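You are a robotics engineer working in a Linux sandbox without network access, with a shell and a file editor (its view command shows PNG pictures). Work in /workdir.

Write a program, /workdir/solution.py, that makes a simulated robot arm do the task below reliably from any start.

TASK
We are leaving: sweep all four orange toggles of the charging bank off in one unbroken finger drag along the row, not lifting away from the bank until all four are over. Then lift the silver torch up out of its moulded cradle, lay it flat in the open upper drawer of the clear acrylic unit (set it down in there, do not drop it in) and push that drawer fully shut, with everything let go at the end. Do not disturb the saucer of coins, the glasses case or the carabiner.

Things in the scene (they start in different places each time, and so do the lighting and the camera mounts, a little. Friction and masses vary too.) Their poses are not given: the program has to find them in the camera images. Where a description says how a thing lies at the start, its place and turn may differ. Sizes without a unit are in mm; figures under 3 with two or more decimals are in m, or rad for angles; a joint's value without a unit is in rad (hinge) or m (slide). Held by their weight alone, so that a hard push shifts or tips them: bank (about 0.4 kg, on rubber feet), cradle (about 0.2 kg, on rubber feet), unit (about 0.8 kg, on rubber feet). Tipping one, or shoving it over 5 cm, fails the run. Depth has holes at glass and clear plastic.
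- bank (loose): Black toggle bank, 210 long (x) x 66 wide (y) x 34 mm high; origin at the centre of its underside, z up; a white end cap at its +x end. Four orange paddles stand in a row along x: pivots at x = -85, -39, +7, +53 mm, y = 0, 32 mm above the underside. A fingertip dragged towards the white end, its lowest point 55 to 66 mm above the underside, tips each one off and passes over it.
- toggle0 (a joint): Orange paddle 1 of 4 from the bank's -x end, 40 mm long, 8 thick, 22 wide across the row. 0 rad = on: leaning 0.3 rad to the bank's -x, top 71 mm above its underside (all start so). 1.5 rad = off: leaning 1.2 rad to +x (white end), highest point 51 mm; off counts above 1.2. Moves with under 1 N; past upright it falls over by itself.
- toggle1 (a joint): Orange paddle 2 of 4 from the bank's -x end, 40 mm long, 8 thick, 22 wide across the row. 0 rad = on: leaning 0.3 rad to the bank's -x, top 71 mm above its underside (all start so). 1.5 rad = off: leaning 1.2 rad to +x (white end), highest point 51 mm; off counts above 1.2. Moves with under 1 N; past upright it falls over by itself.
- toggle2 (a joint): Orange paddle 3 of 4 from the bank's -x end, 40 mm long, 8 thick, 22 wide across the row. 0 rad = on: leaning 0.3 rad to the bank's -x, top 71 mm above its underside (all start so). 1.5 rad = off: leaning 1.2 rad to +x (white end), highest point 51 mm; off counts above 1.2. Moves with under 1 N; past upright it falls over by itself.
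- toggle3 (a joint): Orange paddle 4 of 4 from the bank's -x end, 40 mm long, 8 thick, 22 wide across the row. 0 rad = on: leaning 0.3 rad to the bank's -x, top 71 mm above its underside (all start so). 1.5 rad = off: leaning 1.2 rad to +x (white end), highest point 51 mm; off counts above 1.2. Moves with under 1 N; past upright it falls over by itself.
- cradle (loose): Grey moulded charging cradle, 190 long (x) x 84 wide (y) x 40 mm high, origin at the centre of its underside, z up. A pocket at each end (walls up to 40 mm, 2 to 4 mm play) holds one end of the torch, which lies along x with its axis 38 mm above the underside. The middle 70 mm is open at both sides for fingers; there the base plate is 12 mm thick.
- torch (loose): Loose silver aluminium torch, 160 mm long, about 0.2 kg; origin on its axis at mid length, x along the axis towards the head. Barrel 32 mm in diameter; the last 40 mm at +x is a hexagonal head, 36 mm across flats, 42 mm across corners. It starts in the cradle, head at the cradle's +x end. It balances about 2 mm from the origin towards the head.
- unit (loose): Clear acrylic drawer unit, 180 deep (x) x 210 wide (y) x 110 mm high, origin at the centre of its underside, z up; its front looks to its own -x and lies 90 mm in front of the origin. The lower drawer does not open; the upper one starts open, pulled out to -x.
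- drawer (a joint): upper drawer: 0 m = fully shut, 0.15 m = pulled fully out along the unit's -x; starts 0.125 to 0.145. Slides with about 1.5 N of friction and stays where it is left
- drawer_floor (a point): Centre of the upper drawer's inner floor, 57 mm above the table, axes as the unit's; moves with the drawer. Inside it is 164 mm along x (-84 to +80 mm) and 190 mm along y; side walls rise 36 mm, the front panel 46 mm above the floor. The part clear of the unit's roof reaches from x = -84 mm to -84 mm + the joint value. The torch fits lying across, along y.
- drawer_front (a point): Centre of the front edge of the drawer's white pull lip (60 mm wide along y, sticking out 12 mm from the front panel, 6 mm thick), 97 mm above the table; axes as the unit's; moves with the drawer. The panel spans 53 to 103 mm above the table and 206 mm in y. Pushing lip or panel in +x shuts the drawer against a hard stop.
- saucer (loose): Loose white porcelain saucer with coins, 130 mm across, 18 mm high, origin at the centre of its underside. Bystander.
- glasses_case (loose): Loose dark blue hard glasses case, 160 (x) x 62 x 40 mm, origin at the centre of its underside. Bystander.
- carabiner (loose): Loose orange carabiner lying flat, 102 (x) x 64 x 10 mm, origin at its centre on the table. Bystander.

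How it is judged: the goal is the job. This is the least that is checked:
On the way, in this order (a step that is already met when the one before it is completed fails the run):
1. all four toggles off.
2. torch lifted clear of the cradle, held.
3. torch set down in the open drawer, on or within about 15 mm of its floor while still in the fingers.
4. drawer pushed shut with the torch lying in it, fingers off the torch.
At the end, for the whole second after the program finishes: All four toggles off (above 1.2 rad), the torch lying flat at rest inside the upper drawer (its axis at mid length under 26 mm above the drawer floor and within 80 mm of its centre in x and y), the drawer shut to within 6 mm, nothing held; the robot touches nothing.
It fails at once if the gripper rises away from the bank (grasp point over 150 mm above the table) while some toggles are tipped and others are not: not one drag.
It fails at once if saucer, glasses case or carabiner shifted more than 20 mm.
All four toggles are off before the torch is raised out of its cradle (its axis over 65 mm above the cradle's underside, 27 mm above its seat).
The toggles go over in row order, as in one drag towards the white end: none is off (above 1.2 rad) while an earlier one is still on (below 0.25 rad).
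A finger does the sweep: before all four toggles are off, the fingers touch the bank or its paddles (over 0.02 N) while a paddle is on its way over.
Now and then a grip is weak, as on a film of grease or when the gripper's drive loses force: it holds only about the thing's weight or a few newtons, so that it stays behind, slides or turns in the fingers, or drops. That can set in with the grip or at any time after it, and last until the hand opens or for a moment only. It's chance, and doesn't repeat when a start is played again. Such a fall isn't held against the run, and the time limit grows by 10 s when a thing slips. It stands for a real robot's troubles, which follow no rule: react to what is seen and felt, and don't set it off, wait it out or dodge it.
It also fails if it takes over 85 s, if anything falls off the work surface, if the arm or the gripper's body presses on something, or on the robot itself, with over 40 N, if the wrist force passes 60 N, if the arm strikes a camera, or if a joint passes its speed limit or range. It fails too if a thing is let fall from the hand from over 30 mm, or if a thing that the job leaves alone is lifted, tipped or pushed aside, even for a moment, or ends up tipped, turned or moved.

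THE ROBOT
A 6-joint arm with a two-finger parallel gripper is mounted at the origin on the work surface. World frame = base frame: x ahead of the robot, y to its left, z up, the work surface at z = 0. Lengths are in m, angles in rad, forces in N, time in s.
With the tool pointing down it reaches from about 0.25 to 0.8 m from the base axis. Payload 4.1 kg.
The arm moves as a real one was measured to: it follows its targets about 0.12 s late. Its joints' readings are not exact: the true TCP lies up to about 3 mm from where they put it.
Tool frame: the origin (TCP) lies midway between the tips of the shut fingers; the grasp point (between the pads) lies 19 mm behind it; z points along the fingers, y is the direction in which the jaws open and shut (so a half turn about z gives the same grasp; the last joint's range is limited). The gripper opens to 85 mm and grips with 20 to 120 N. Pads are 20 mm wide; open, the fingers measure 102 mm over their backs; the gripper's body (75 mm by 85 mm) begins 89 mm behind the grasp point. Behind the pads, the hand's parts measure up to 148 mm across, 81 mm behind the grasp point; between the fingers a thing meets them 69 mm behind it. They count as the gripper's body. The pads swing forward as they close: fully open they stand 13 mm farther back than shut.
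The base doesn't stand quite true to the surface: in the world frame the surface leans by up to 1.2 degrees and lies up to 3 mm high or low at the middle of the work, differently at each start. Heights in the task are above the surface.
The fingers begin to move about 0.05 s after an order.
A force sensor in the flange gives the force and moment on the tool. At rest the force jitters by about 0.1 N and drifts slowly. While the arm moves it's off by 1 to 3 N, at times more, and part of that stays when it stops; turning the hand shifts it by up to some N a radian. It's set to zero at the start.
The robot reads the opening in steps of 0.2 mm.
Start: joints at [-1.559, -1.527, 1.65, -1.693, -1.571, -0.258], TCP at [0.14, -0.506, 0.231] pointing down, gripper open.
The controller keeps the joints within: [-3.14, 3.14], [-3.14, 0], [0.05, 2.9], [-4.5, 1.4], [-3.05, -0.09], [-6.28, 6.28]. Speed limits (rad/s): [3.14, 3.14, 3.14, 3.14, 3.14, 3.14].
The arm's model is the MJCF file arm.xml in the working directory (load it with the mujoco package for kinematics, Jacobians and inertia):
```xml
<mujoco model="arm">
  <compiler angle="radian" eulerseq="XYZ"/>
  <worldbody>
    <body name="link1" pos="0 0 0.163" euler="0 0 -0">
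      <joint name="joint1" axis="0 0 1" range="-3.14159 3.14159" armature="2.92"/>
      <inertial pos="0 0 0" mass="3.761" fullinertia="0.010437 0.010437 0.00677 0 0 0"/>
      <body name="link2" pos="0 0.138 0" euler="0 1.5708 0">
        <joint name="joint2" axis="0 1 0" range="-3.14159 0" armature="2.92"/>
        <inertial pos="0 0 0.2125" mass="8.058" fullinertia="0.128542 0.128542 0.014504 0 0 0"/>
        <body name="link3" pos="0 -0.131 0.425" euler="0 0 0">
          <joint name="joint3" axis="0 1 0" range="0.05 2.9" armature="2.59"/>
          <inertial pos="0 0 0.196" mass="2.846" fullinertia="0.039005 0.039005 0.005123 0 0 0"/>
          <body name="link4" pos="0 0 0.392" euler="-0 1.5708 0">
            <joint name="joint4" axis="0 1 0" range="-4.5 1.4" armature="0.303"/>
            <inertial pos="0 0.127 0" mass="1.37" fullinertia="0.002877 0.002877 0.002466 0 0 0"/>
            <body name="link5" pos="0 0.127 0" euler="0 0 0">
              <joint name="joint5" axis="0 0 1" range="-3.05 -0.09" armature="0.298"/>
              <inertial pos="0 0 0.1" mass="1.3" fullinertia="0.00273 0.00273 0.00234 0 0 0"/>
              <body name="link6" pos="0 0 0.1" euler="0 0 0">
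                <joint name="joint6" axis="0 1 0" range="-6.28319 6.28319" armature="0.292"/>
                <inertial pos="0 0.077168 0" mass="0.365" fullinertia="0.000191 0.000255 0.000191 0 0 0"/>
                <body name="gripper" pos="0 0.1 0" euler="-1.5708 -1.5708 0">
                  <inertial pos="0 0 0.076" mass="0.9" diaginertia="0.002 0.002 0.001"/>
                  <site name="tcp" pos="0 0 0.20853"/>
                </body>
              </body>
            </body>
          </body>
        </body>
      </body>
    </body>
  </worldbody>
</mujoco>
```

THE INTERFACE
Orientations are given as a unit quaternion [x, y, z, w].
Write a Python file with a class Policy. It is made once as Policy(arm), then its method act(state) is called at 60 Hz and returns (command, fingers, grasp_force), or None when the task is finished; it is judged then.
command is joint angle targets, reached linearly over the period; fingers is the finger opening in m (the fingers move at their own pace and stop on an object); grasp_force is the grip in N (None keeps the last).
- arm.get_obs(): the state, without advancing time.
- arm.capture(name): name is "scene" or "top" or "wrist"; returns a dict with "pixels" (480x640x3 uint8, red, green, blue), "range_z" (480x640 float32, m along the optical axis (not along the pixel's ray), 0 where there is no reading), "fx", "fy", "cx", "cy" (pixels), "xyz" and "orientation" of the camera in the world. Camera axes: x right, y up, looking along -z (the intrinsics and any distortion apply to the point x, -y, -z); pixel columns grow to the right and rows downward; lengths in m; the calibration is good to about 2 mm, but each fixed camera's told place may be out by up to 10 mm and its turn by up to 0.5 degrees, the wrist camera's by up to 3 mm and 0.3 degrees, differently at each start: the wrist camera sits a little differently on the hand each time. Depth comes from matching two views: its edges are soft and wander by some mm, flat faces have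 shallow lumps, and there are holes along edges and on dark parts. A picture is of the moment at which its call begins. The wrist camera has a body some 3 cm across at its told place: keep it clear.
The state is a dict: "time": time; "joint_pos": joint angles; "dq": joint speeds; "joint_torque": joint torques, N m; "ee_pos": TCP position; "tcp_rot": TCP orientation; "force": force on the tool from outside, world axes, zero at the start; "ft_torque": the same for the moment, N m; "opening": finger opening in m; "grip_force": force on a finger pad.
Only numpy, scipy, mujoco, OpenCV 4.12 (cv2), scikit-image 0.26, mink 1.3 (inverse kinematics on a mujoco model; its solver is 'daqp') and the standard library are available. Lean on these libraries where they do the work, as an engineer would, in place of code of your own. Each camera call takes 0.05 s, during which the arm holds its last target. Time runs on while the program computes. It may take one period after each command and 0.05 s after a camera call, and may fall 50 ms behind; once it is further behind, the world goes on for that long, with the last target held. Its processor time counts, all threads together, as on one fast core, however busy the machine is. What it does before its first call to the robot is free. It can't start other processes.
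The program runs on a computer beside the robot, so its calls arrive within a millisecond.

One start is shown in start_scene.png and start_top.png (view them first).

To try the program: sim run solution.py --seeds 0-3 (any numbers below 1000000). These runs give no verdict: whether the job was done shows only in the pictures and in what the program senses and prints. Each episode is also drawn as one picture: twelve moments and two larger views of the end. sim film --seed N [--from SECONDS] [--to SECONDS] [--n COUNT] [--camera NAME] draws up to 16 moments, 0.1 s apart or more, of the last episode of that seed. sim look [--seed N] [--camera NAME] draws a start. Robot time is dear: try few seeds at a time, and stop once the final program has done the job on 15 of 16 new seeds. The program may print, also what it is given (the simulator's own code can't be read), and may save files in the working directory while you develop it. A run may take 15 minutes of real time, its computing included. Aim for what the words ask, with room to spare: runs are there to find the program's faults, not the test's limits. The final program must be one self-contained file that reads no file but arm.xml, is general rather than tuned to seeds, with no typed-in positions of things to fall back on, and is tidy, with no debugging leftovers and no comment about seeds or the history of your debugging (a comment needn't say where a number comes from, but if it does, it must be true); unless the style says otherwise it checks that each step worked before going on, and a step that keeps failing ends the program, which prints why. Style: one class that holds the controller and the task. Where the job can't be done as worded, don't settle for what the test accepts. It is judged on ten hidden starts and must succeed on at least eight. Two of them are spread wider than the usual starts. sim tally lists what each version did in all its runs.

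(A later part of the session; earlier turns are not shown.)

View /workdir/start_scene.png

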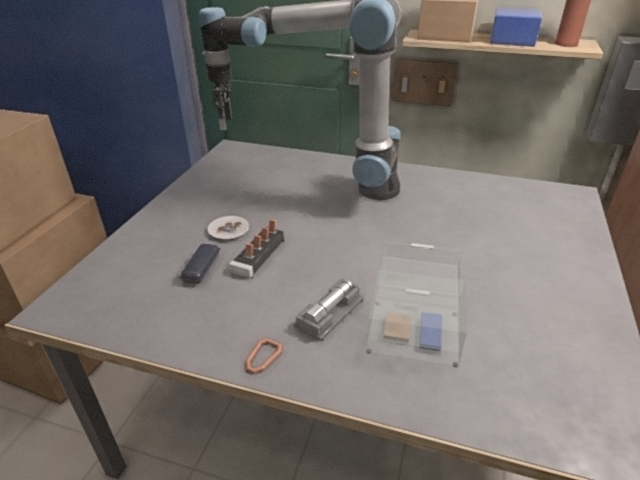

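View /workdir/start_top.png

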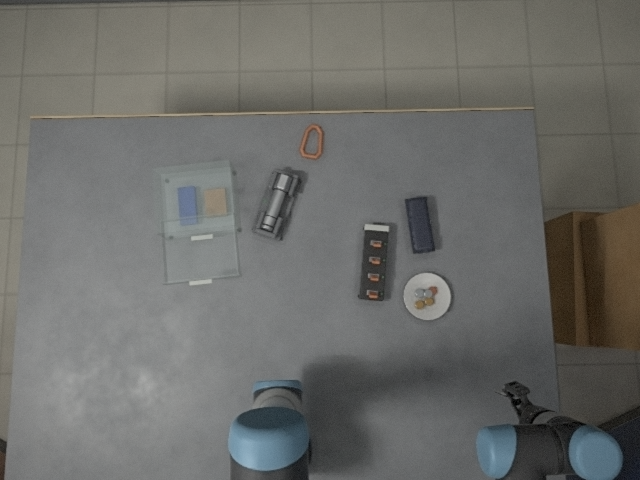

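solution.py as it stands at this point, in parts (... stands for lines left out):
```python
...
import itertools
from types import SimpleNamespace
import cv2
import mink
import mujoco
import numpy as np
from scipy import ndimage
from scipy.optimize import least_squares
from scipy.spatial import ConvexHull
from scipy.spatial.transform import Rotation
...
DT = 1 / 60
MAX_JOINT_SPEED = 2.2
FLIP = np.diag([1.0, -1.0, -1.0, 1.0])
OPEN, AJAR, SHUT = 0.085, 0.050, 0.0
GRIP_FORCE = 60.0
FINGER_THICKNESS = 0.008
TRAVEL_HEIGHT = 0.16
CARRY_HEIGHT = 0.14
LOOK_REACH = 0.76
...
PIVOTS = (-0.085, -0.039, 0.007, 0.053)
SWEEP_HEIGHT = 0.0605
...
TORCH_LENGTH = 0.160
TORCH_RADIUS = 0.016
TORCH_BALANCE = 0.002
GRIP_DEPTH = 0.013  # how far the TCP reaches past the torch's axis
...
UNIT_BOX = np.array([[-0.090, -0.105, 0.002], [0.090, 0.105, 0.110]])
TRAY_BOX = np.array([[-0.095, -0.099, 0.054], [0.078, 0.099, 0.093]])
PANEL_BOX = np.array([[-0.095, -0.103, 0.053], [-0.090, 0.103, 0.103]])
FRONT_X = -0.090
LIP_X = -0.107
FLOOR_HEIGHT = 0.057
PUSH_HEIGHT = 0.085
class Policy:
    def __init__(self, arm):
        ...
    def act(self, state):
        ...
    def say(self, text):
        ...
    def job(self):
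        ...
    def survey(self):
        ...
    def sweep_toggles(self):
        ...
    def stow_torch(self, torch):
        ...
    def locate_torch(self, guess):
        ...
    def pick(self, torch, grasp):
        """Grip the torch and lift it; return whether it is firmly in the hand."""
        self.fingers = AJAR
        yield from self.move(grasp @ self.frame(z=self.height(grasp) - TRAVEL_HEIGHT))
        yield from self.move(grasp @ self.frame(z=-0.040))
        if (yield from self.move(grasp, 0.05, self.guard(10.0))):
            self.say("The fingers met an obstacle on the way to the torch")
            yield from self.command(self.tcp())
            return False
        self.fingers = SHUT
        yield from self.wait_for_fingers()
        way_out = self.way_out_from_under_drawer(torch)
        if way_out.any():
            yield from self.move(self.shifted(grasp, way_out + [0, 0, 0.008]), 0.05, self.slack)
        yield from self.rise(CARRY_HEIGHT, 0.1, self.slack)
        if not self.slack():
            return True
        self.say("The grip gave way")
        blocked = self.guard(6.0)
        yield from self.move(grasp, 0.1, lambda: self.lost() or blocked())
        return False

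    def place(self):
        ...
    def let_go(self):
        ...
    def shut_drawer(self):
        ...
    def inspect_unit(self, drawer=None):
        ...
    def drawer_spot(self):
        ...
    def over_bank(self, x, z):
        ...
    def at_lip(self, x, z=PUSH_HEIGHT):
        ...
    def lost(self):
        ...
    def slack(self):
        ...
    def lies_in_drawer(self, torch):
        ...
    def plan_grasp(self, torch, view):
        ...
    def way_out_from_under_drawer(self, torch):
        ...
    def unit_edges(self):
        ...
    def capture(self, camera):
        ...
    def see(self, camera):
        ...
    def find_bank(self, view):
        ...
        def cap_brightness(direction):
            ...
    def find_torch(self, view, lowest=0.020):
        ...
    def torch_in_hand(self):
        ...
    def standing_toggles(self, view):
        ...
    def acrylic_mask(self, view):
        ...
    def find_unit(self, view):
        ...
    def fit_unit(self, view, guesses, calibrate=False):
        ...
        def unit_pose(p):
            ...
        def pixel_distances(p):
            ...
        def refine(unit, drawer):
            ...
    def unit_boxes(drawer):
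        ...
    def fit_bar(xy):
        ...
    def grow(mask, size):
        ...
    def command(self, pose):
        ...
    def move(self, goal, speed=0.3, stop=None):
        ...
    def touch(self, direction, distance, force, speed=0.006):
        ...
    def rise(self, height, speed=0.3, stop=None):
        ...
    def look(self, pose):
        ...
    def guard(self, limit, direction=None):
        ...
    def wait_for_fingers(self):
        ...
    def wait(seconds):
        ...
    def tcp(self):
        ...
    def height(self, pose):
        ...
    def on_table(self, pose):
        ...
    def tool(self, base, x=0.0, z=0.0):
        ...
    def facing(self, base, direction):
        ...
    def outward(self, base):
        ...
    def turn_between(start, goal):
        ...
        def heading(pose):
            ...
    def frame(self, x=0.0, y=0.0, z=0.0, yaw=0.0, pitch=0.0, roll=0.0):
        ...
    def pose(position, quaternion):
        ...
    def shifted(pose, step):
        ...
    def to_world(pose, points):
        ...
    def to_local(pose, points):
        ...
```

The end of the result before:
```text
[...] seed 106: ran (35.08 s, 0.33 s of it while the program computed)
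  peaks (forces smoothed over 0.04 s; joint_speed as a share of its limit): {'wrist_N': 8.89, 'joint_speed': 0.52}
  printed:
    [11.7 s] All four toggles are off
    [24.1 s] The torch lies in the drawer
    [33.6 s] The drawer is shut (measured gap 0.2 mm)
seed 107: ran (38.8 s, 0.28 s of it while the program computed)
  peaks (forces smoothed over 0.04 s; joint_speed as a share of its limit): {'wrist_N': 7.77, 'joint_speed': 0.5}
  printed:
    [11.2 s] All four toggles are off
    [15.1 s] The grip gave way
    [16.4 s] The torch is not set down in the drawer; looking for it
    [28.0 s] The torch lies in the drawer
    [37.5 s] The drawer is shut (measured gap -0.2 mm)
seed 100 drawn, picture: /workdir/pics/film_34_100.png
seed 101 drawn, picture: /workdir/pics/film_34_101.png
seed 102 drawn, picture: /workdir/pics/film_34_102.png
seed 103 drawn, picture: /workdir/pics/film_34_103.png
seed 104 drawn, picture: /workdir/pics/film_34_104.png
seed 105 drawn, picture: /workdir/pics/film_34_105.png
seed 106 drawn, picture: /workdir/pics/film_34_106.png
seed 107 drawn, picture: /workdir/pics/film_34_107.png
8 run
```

```bash
cd /workdir; sim run solution.py --seeds 108-115; python - <<'E'
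import cv2,glob,numpy as np
for name,r in (('a',range(100,108)),('b',range(108,116))):
    X=[]
    for s in r:
        im=cv2.imread(sorted(glob.glob(f'pics/film_*_{s}.png'))[-1])
        t=np.hstack([np.vstack([im[:225,:300],im[450:675,900:]]),im[675:1125,200:560],im[675:1125,650:1130]]);cv2.putText(t,str(s),(310,40),0,1,(0,255,255),2);X.append(t)
    cv2.imwrite(f'dev/{name}.png',np.vstack([np.hstack(X[k:k+2]) for k in (0,2,4,6)]))
E
sim tally
```

View /workdir/dev/a.png

View /workdir/dev/b.png

```text
seed 108: ran (35.78 s, 0.26 s of it while the program computed)
  peaks (forces smoothed over 0.04 s; joint_speed as a share of its limit): {'wrist_N': 9.47, 'joint_speed': 0.62}
  printed:
    [11.4 s] All four toggles are off
    [25.0 s] The torch lies in the drawer
    [34.4 s] The drawer is shut (measured gap -0.1 mm)
seed 109: ran (34.43 s, 0.23 s of it while the program computed)
  peaks (forces smoothed over 0.04 s; joint_speed as a share of its limit): {'wrist_N': 11.16, 'joint_speed': 0.6}
  printed:
    [11.6 s] All four toggles are off
    [24.2 s] The torch lies in the drawer
    [33.0 s] The drawer is shut (measured gap 0.3 mm)
seed 110: ran (34.83 s, 0.35 s of it while the program computed)
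  peaks (forces smoothed over 0.04 s; joint_speed as a share of its limit): {'wrist_N': 9.37, 'joint_speed': 0.55}
  printed:
    [11.5 s] All four toggles are off
    [23.8 s] The torch lies in the drawer
    [33.4 s] The drawer is shut (measured gap 0.1 mm)
seed 111: ran (36.61 s, 0.38 s of it while the program computed)
  peaks (forces smoothed over 0.04 s; joint_speed as a share of its limit): {'wrist_N': 7.95, 'joint_speed': 0.55}
  printed:
    [11.2 s] All four toggles are off
    [25.6 s] The torch lies in the drawer
    [35.2 s] The drawer is shut (measured gap 0.2 mm)
seed 112: ran (36.72 s, 0.27 s of it while the program computed)
  peaks (forces smoothed over 0.04 s; joint_speed as a share of its limit): {'wrist_N': 7.66, 'joint_speed': 0.52}
  printed:
    [11.7 s] All four toggles are off
    [25.9 s] The torch lies in the drawer
    [35.4 s] The drawer is shut (measured gap 0.1 mm)
seed 113: ran (39.45 s, 0.22 s of it while the program computed)
  peaks (forces smoothed over 0.04 s; joint_speed as a share of its limit): {'wrist_N': 29.41, 'joint_speed': 0.46}
  printed:
    [11.1 s] All four toggles are off
    [15.4 s] The grip gave way
    [17.1 s] The torch is not set down in the drawer; looking for it
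    [28.6 s] The torch lies in the drawer
    [38.1 s] The drawer is shut (measured gap 0.3 mm)
seed 114: ran (34.8 s, 0.27 s of it while the program computed)
  peaks (forces smoothed over 0.04 s; joint_speed as a share of its limit): {'wrist_N': 8.55, 'joint_speed': 0.5}
  printed:
    [11.6 s] All four toggles are off
    [24.1 s] The torch lies in the drawer
    [33.4 s] The drawer is shut (measured gap 0.3 mm)
seed 115: ran (36.01 s, 0.24 s of it while the program computed)
  peaks (forces smoothed over 0.04 s; joint_speed as a share of its limit): {'wrist_N': 10.57, 'joint_speed': 0.53}
  printed:
    [12.1 s] All four toggles are off
    [24.8 s] The torch lies in the drawer
    [34.6 s] The drawer is shut (measured gap 0.4 mm)
seed 108 drawn, picture: /workdir/pics/film_42_108.png
seed 109 drawn, picture: /workdir/pics/film_42_109.png
seed 110 drawn, picture: /workdir/pics/film_42_110.png
seed 111 drawn, picture: /workdir/pics/film_42_111.png
seed 112 drawn, picture: /workdir/pics/film_42_112.png
seed 113 drawn, picture: /workdir/pics/film_42_113.png
seed 114 drawn, picture: /workdir/pics/film_42_114.png
seed 115 drawn, picture: /workdir/pics/film_42_115.png
8 run
version 1, dev/grab.py: 8 runs, on seeds 0-7; peak wrist force 0 N, highest fall 0 mm, largest shift of a thing to be left alone 0 mm
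version 2, dev/ex.py: 3 runs, on seeds 0-2; peak wrist force 22 N, highest fall 0 mm, largest shift of a thing to be left alone 0 mm
version 3, dev/dbg.py: 4 runs, on seeds 0-3; peak wrist force 10 N, highest fall 0 mm, largest shift of a thing to be left alone 0 mm
version 4, dev/drop.py: 5 runs, on seeds 3-7; peak wrist force 12 N, highest fall 132 mm, largest shift of a thing to be left alone 0 mm
version 5, dev/drop.py: 6 runs, on seeds 4,8-12; peak wrist force 12 N, highest fall 107 mm, largest shift of a thing to be left alone 0 mm
version 6, solution.py as it stands: 16 runs, on seeds 100-115; peak wrist force 29 N, highest fall 0 mm, largest shift of a thing to be left alone 0 mm
```

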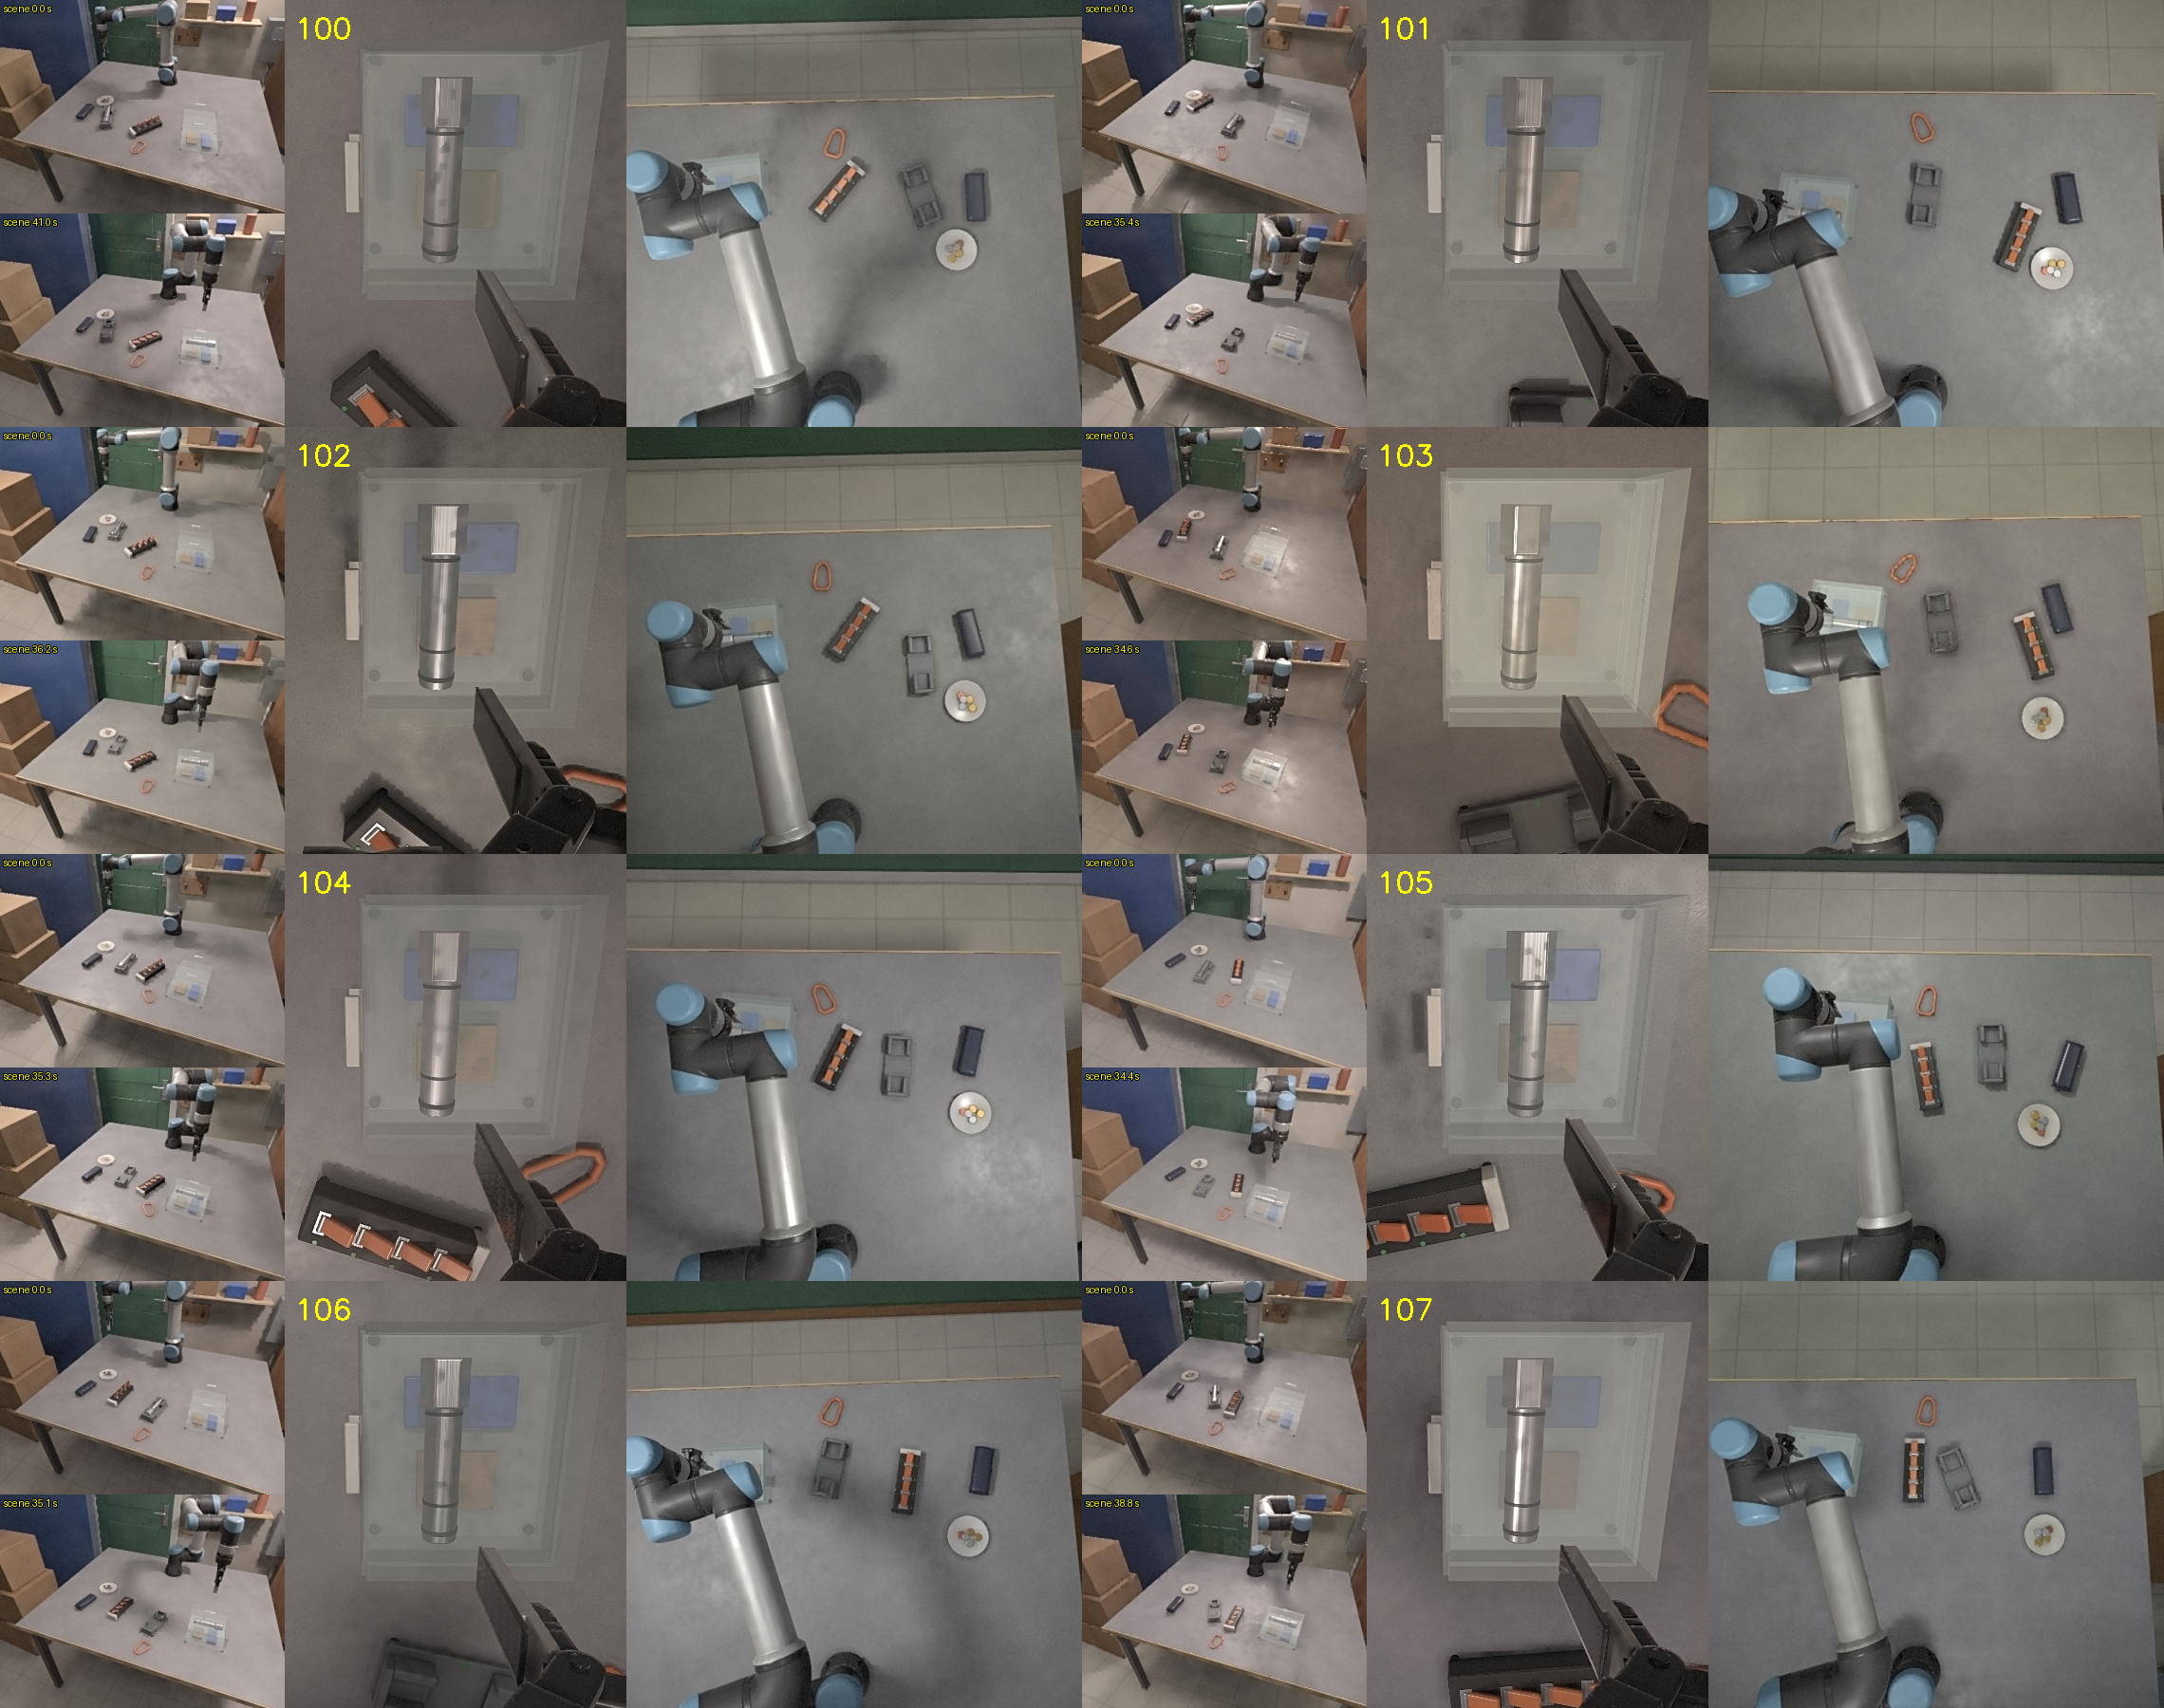

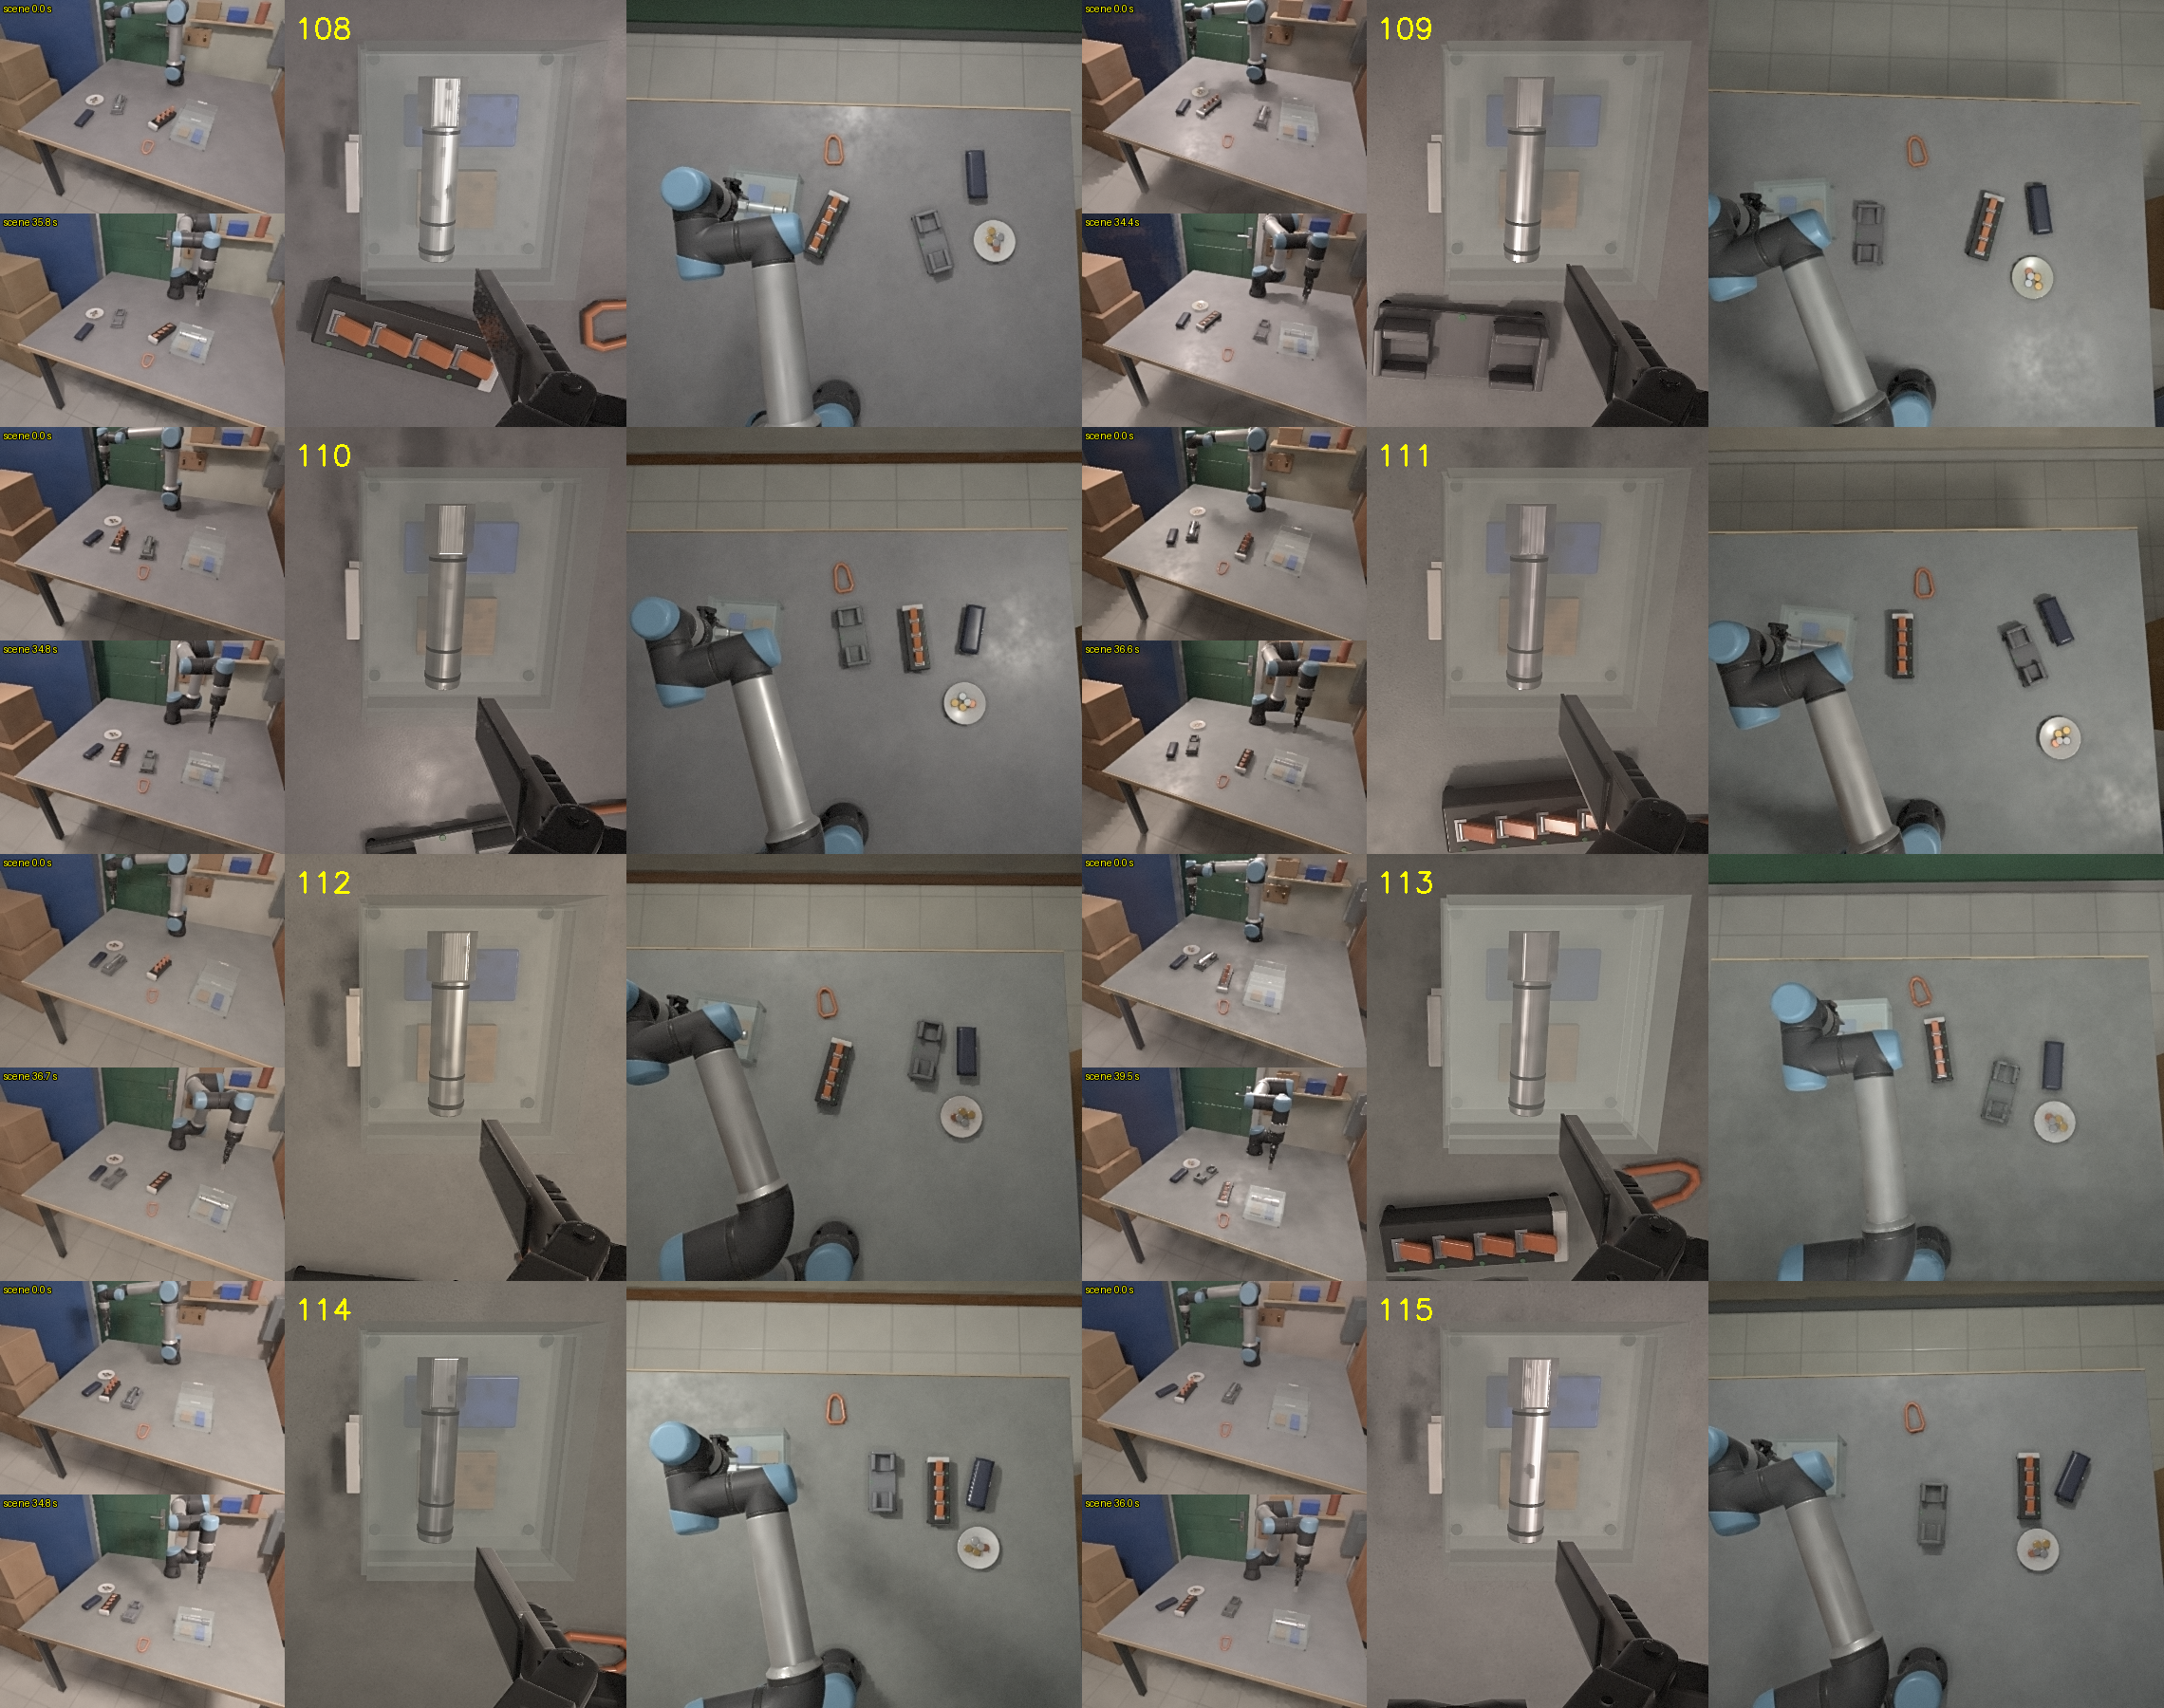

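```bash
cd /workdir; sim film --seed 113 --from 14.8 --to 16.3 --n 16 --camera wrist | tee /tmp/o; cp $(grep -o '/workdir/[^ ]*png' /tmp/o | head -1) dev/a.png; grep -n -i -e seed -e debug -e pickle -e '^class' solution.py; wc -l solution.py
```

View /workdir/dev/a.png

```text
picture: /workdir/pics/part_0_113.png
50:class Policy:
651 solution.py
```

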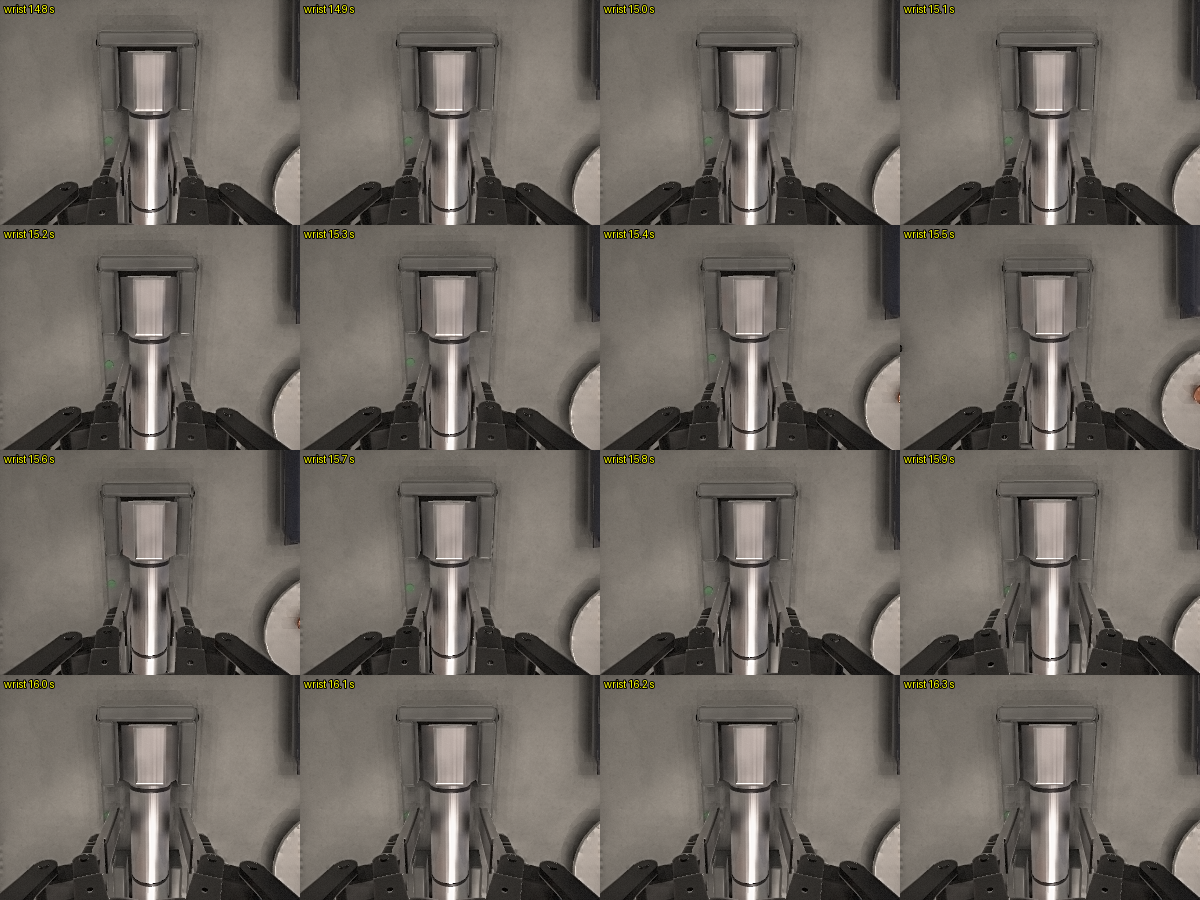

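```bash
cd /workdir; python - <<'E'
s=open('solution.py').read()
a='''        blocked = self.guard(6.0)
        yield from self.move(grasp, 0.1, lambda: self.lost() or blocked())
        return False
'''
assert a in s
s=s.replace(a,'''        yield from self.put_back(grasp)
        return False

    def put_back(self, grasp):
        """Lower the torch to where it lay, feeling for contact as it may have slid down the pads."""
        up = self.table[:3, 2]
        margin = min(self.height(self.target) - self.height(grasp), GRIP_DEPTH + 0.005)
        yield from self.move(self.shifted(grasp, margin * up), 0.1, self.lost)
        yield from self.wait(0.15)
        if not self.lost():
            yield from self.touch(-up, margin, 2.0)
''')
open('solution.py','w').write(s)
E
cat > dev/inj2.py <<'E'

_Q=Policy
class Policy(_Q):
    t0=None; z0=None
    def act(s,st):
        if s.z0 is None and st['grip_force']>50 and st['opening']>0.02: s.z0=st['ee_pos'][2]
        if s.z0 and s.t0 is None and st['ee_pos'][2]>s.z0+(0.002 if s.tag==383397 else 0.03): s.t0=st['time']
        r=super().act(st)
        if r and s.t0 and st['time']-s.t0<0.06: return r[0],0.033,r[2]
        return r
E
cat solution.py dev/wrap.py dev/inj2.py > dev/slip.py; sim run dev/slip.py --seeds 0-1 | grep -v -e '  unit' -e held | cut -c1-130
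```

```text
seed 0: ran (42.18 s, 0.18 s of it while the program computed)
  peaks (forces smoothed over 0.04 s; joint_speed as a share of its limit): {'wrist_N': 9.17, 'joint_speed': 0.65}
  printed:
    tag 383397
    [0.0 s]   torch [ 0.602  -0.0984  0.0383  0.181  -0.0201] h=0.0352 inunit=
    [12.2 s] All four toggles are off
    [13.9 s]   torch [ 0.5915 -0.1059  0.0422  0.1794  0.0008] h=0.0379 inunit=[-0.0249 -0.5299  0.0373  0.1129  0.0023]
    [16.3 s] The grip gave way
    [18.0 s]   touch after 6.7 mm, peak 6.9 N
    [19.3 s] The torch is not set down in the drawer; looking for it
    [19.8 s]   torch [ 0.5905 -0.1067  0.0422  0.1847 -0.0024] h=0.0379 inunit=[-0.026  -0.5306  0.0373  0.1182 -0.0009]
    [29.1 s]   touch after 5.4 mm, peak 3.5 N
    [31.3 s]   torch [0.4265 0.4143 0.0844 1.6332 0.023 ] h=0.0737 inunit=[-0.1549  0.0003  0.0733  1.5676  0.0126]
    [31.3 s] The torch lies in the drawer
    [39.0 s]   touch after 7.4 mm, peak 3.7 N
    [40.8 s] The drawer is shut (measured gap 0.1 mm)
seed 1: ran (42.42 s, 0.27 s of it while the program computed)
  peaks (forces smoothed over 0.04 s; joint_speed as a share of its limit): {'wrist_N': 8.75, 'joint_speed': 0.54}
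  printed:
    tag 381592
    [0.0 s]   torch [ 0.6009  0.1603  0.0311 -0.08   -0.0941] h=0.0349 inunit=
    [12.1 s] All four toggles are off
    [14.3 s]   torch [ 0.6065  0.1467  0.0381 -0.0602 -0.017 ] h=0.0376 inunit=[ 0.0021 -0.2291  0.037   0.0922 -0.0002]
    [16.9 s] The grip gave way
    [19.1 s]   touch after 7.5 mm, peak 6.4 N
    [20.4 s] The torch is not set down in the drawer; looking for it
    [20.9 s]   torch [ 0.6063  0.1475  0.0381 -0.0631 -0.0126] h=0.0376 inunit=[ 0.0017 -0.2283  0.0371  0.0893  0.0042]
    [29.0 s]   touch after 5.7 mm, peak 2.6 N
    [31.1 s]   torch [0.4855 0.3975 0.0763 1.4163 0.0132] h=0.0736 inunit=[-0.1562  0.0007  0.0737  1.5694  0.0177]
    [31.1 s] The torch lies in the drawer
    [39.2 s]   touch after 9.5 mm, peak 2.0 N
    [41.0 s] The drawer is shut (measured gap -0.3 mm)
seed 0 drawn, picture: /workdir/pics/film_44_0.png
seed 1 drawn, picture: /workdir/pics/film_44_1.png
2 run
```

```bash
cd /workdir; sim run solution.py --seeds 200-215 | grep -v -e drawn -e printed | sed 's/(forces.*limit)//'; python - <<'E'
import cv2,glob,numpy as np
X=[]
for s in range(200,216):
    im=cv2.imread(sorted(glob.glob(f'pics/film_*_{s}.png'))[-1])
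    t=np.hstack([im[675:1075,230:560],im[675:1075,720:1130]]);cv2.putText(t,str(s),(10,30),0,1,(0,255,255),2);X.append(cv2.resize(t,None,fx=.7,fy=.7,interpolation=cv2.INTER_AREA))
cv2.imwrite('dev/a.png',np.vstack([np.hstack(X[k:k+4]) for k in (0,4,8,12)]))
E
sim tally | tail -3
```

View /workdir/dev/a.png

```text
seed 200: ran (35.98 s, 0.29 s of it while the program computed)
  peaks : {'wrist_N': 8.05, 'joint_speed': 0.54}
    [11.5 s] All four toggles are off
    [24.8 s] The torch lies in the drawer
    [34.6 s] The drawer is shut (measured gap 0.2 mm)
seed 201: ran (35.3 s, 0.25 s of it while the program computed)
  peaks : {'wrist_N': 8.47, 'joint_speed': 0.56}
    [11.3 s] All four toggles are off
    [24.6 s] The torch lies in the drawer
    [34.0 s] The drawer is shut (measured gap -0.2 mm)
seed 202: ran (35.04 s, 0.24 s of it while the program computed)
  peaks : {'wrist_N': 9.18, 'joint_speed': 0.52}
    [10.9 s] All four toggles are off
    [24.0 s] The torch lies in the drawer
    [33.6 s] The drawer is shut (measured gap -0.2 mm)
seed 203: ran (36.06 s, 0.26 s of it while the program computed)
  peaks : {'wrist_N': 9.03, 'joint_speed': 0.56}
    [11.4 s] All four toggles are off
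    [25.4 s] The torch lies in the drawer
    [34.6 s] The drawer is shut (measured gap 0.5 mm)
seed 204: ran (36.28 s, 0.34 s of it while the program computed)
  peaks : {'wrist_N': 8.61, 'joint_speed': 0.55}
    [11.5 s] All four toggles are off
    [25.4 s] The torch lies in the drawer
    [34.9 s] The drawer is shut (measured gap 0.2 mm)
seed 205: ran (35.31 s, 0.39 s of it while the program computed)
  peaks : {'wrist_N': 7.63, 'joint_speed': 0.48}
    [11.1 s] All four toggles are off
    [24.3 s] The torch lies in the drawer
    [33.9 s] The drawer is shut (measured gap 0.3 mm)
seed 206: ran (37.33 s, 0.28 s of it while the program computed)
  peaks : {'wrist_N': 8.04, 'joint_speed': 0.58}
    [11.7 s] All four toggles are off
    [26.4 s] The torch lies in the drawer
    [36.0 s] The drawer is shut (measured gap 1.4 mm)
seed 207: ran (35.63 s, 0.38 s of it while the program computed)
  peaks : {'wrist_N': 9.14, 'joint_speed': 0.54}
    [10.9 s] All four toggles are off
    [24.2 s] The torch lies in the drawer
    [34.2 s] The drawer is shut (measured gap 0.4 mm)
seed 208: ran (34.77 s, 0.45 s of it while the program computed)
  peaks : {'wrist_N': 8.58, 'joint_speed': 0.47}
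    [11.0 s] All four toggles are off
    [24.2 s] The torch lies in the drawer
    [33.3 s] The drawer is shut (measured gap 0.4 mm)
seed 209: ran (34.75 s, 0.3 s of it while the program computed)
  peaks : {'wrist_N': 9.22, 'joint_speed': 0.47}
    [11.9 s] All four toggles are off
    [23.9 s] The torch lies in the drawer
    [33.4 s] The drawer is shut (measured gap 0.2 mm)
seed 210: ran (35.43 s, 0.38 s of it while the program computed)
  peaks : {'wrist_N': 8.72, 'joint_speed': 0.53}
    [11.9 s] All four toggles are off
    [24.8 s] The torch lies in the drawer
    [34.0 s] The drawer is shut (measured gap 0.5 mm)
seed 211: ran (35.15 s, 0.38 s of it while the program computed)
  peaks : {'wrist_N': 8.2, 'joint_speed': 0.52}
    [11.2 s] All four toggles are off
    [23.9 s] The torch lies in the drawer
    [33.7 s] The drawer is shut (measured gap 0.1 mm)
seed 212: ran (36.23 s, 0.53 s of it while the program computed)
  peaks : {'wrist_N': 10.08, 'joint_speed': 0.52}
    [12.2 s] All four toggles are off
    [24.9 s] The torch lies in the drawer
    [34.8 s] The drawer is shut (measured gap -0.1 mm)
seed 213: ran (35.43 s, 0.62 s of it while the program computed)
  peaks : {'wrist_N': 10.79, 'joint_speed': 0.52}
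    [11.9 s] All four toggles are off
    [24.6 s] The torch lies in the drawer
    [34.0 s] The drawer is shut (measured gap 0.2 mm)
seed 214: ran (34.92 s, 0.48 s of it while the program computed)
  peaks : {'wrist_N': 10.85, 'joint_speed': 0.5}
    [11.2 s] All four toggles are off
    [24.2 s] The torch lies in the drawer
    [33.5 s] The drawer is shut (measured gap 0.1 mm)
seed 215: ran (35.25 s, 0.42 s of it while the program computed)
  peaks : {'wrist_N': 7.63, 'joint_speed': 0.46}
    [11.5 s] All four toggles are off
    [24.6 s] The torch lies in the drawer
    [33.8 s] The drawer is shut (measured gap -0.3 mm)
16 run
version 6, solution.py: 16 runs, on seeds 100-115; peak wrist force 29 N, highest fall 0 mm, largest shift of a thing to be left alone 0 mm
version 7, dev/slip.py: 2 runs, on seeds 0-1; peak wrist force 9 N, highest fall 0 mm, largest shift of a thing to be left alone 0 mm
version 8, solution.py as it stands: 16 runs, on seeds 200-215; peak wrist force 11 N, highest fall 0 mm, largest shift of a thing to be left alone 0 mm
```

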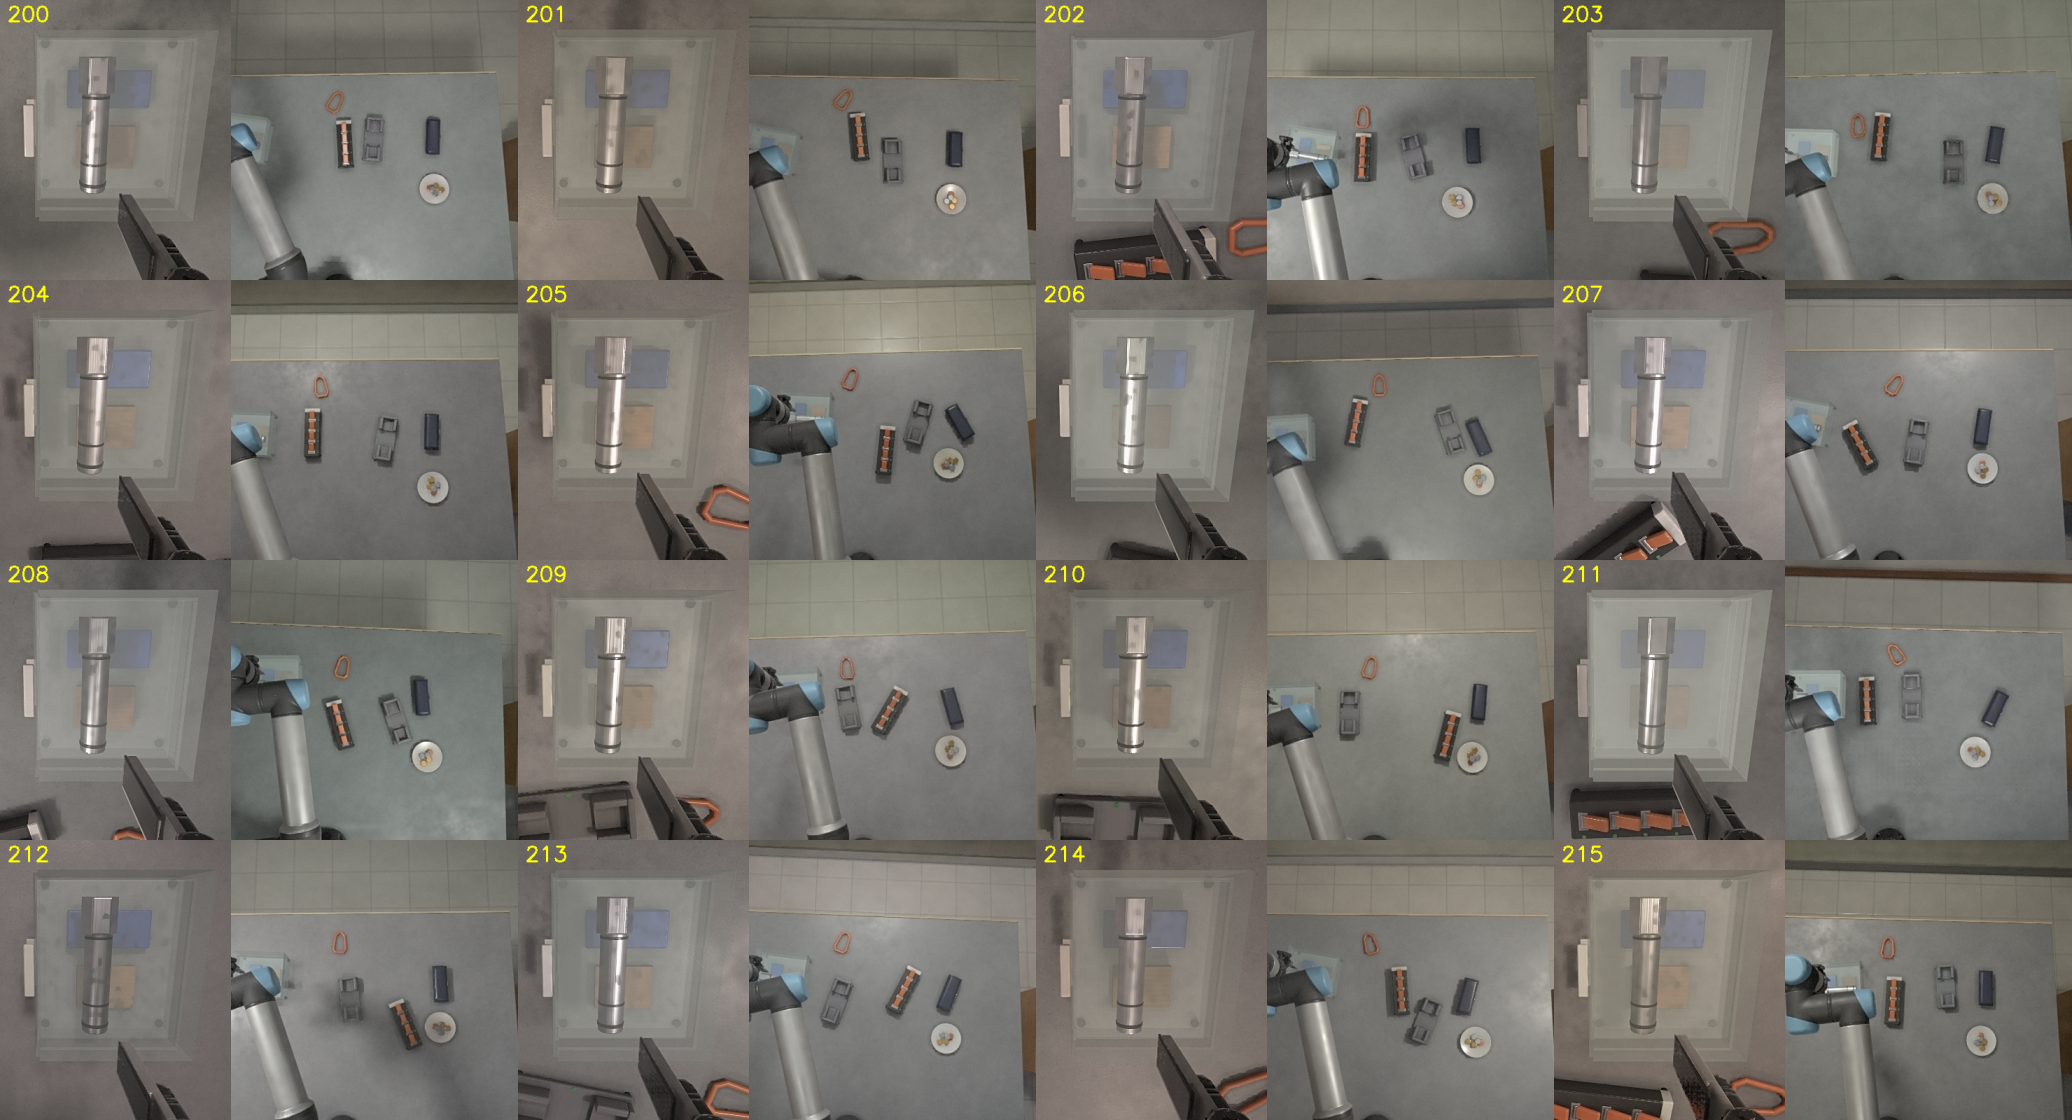

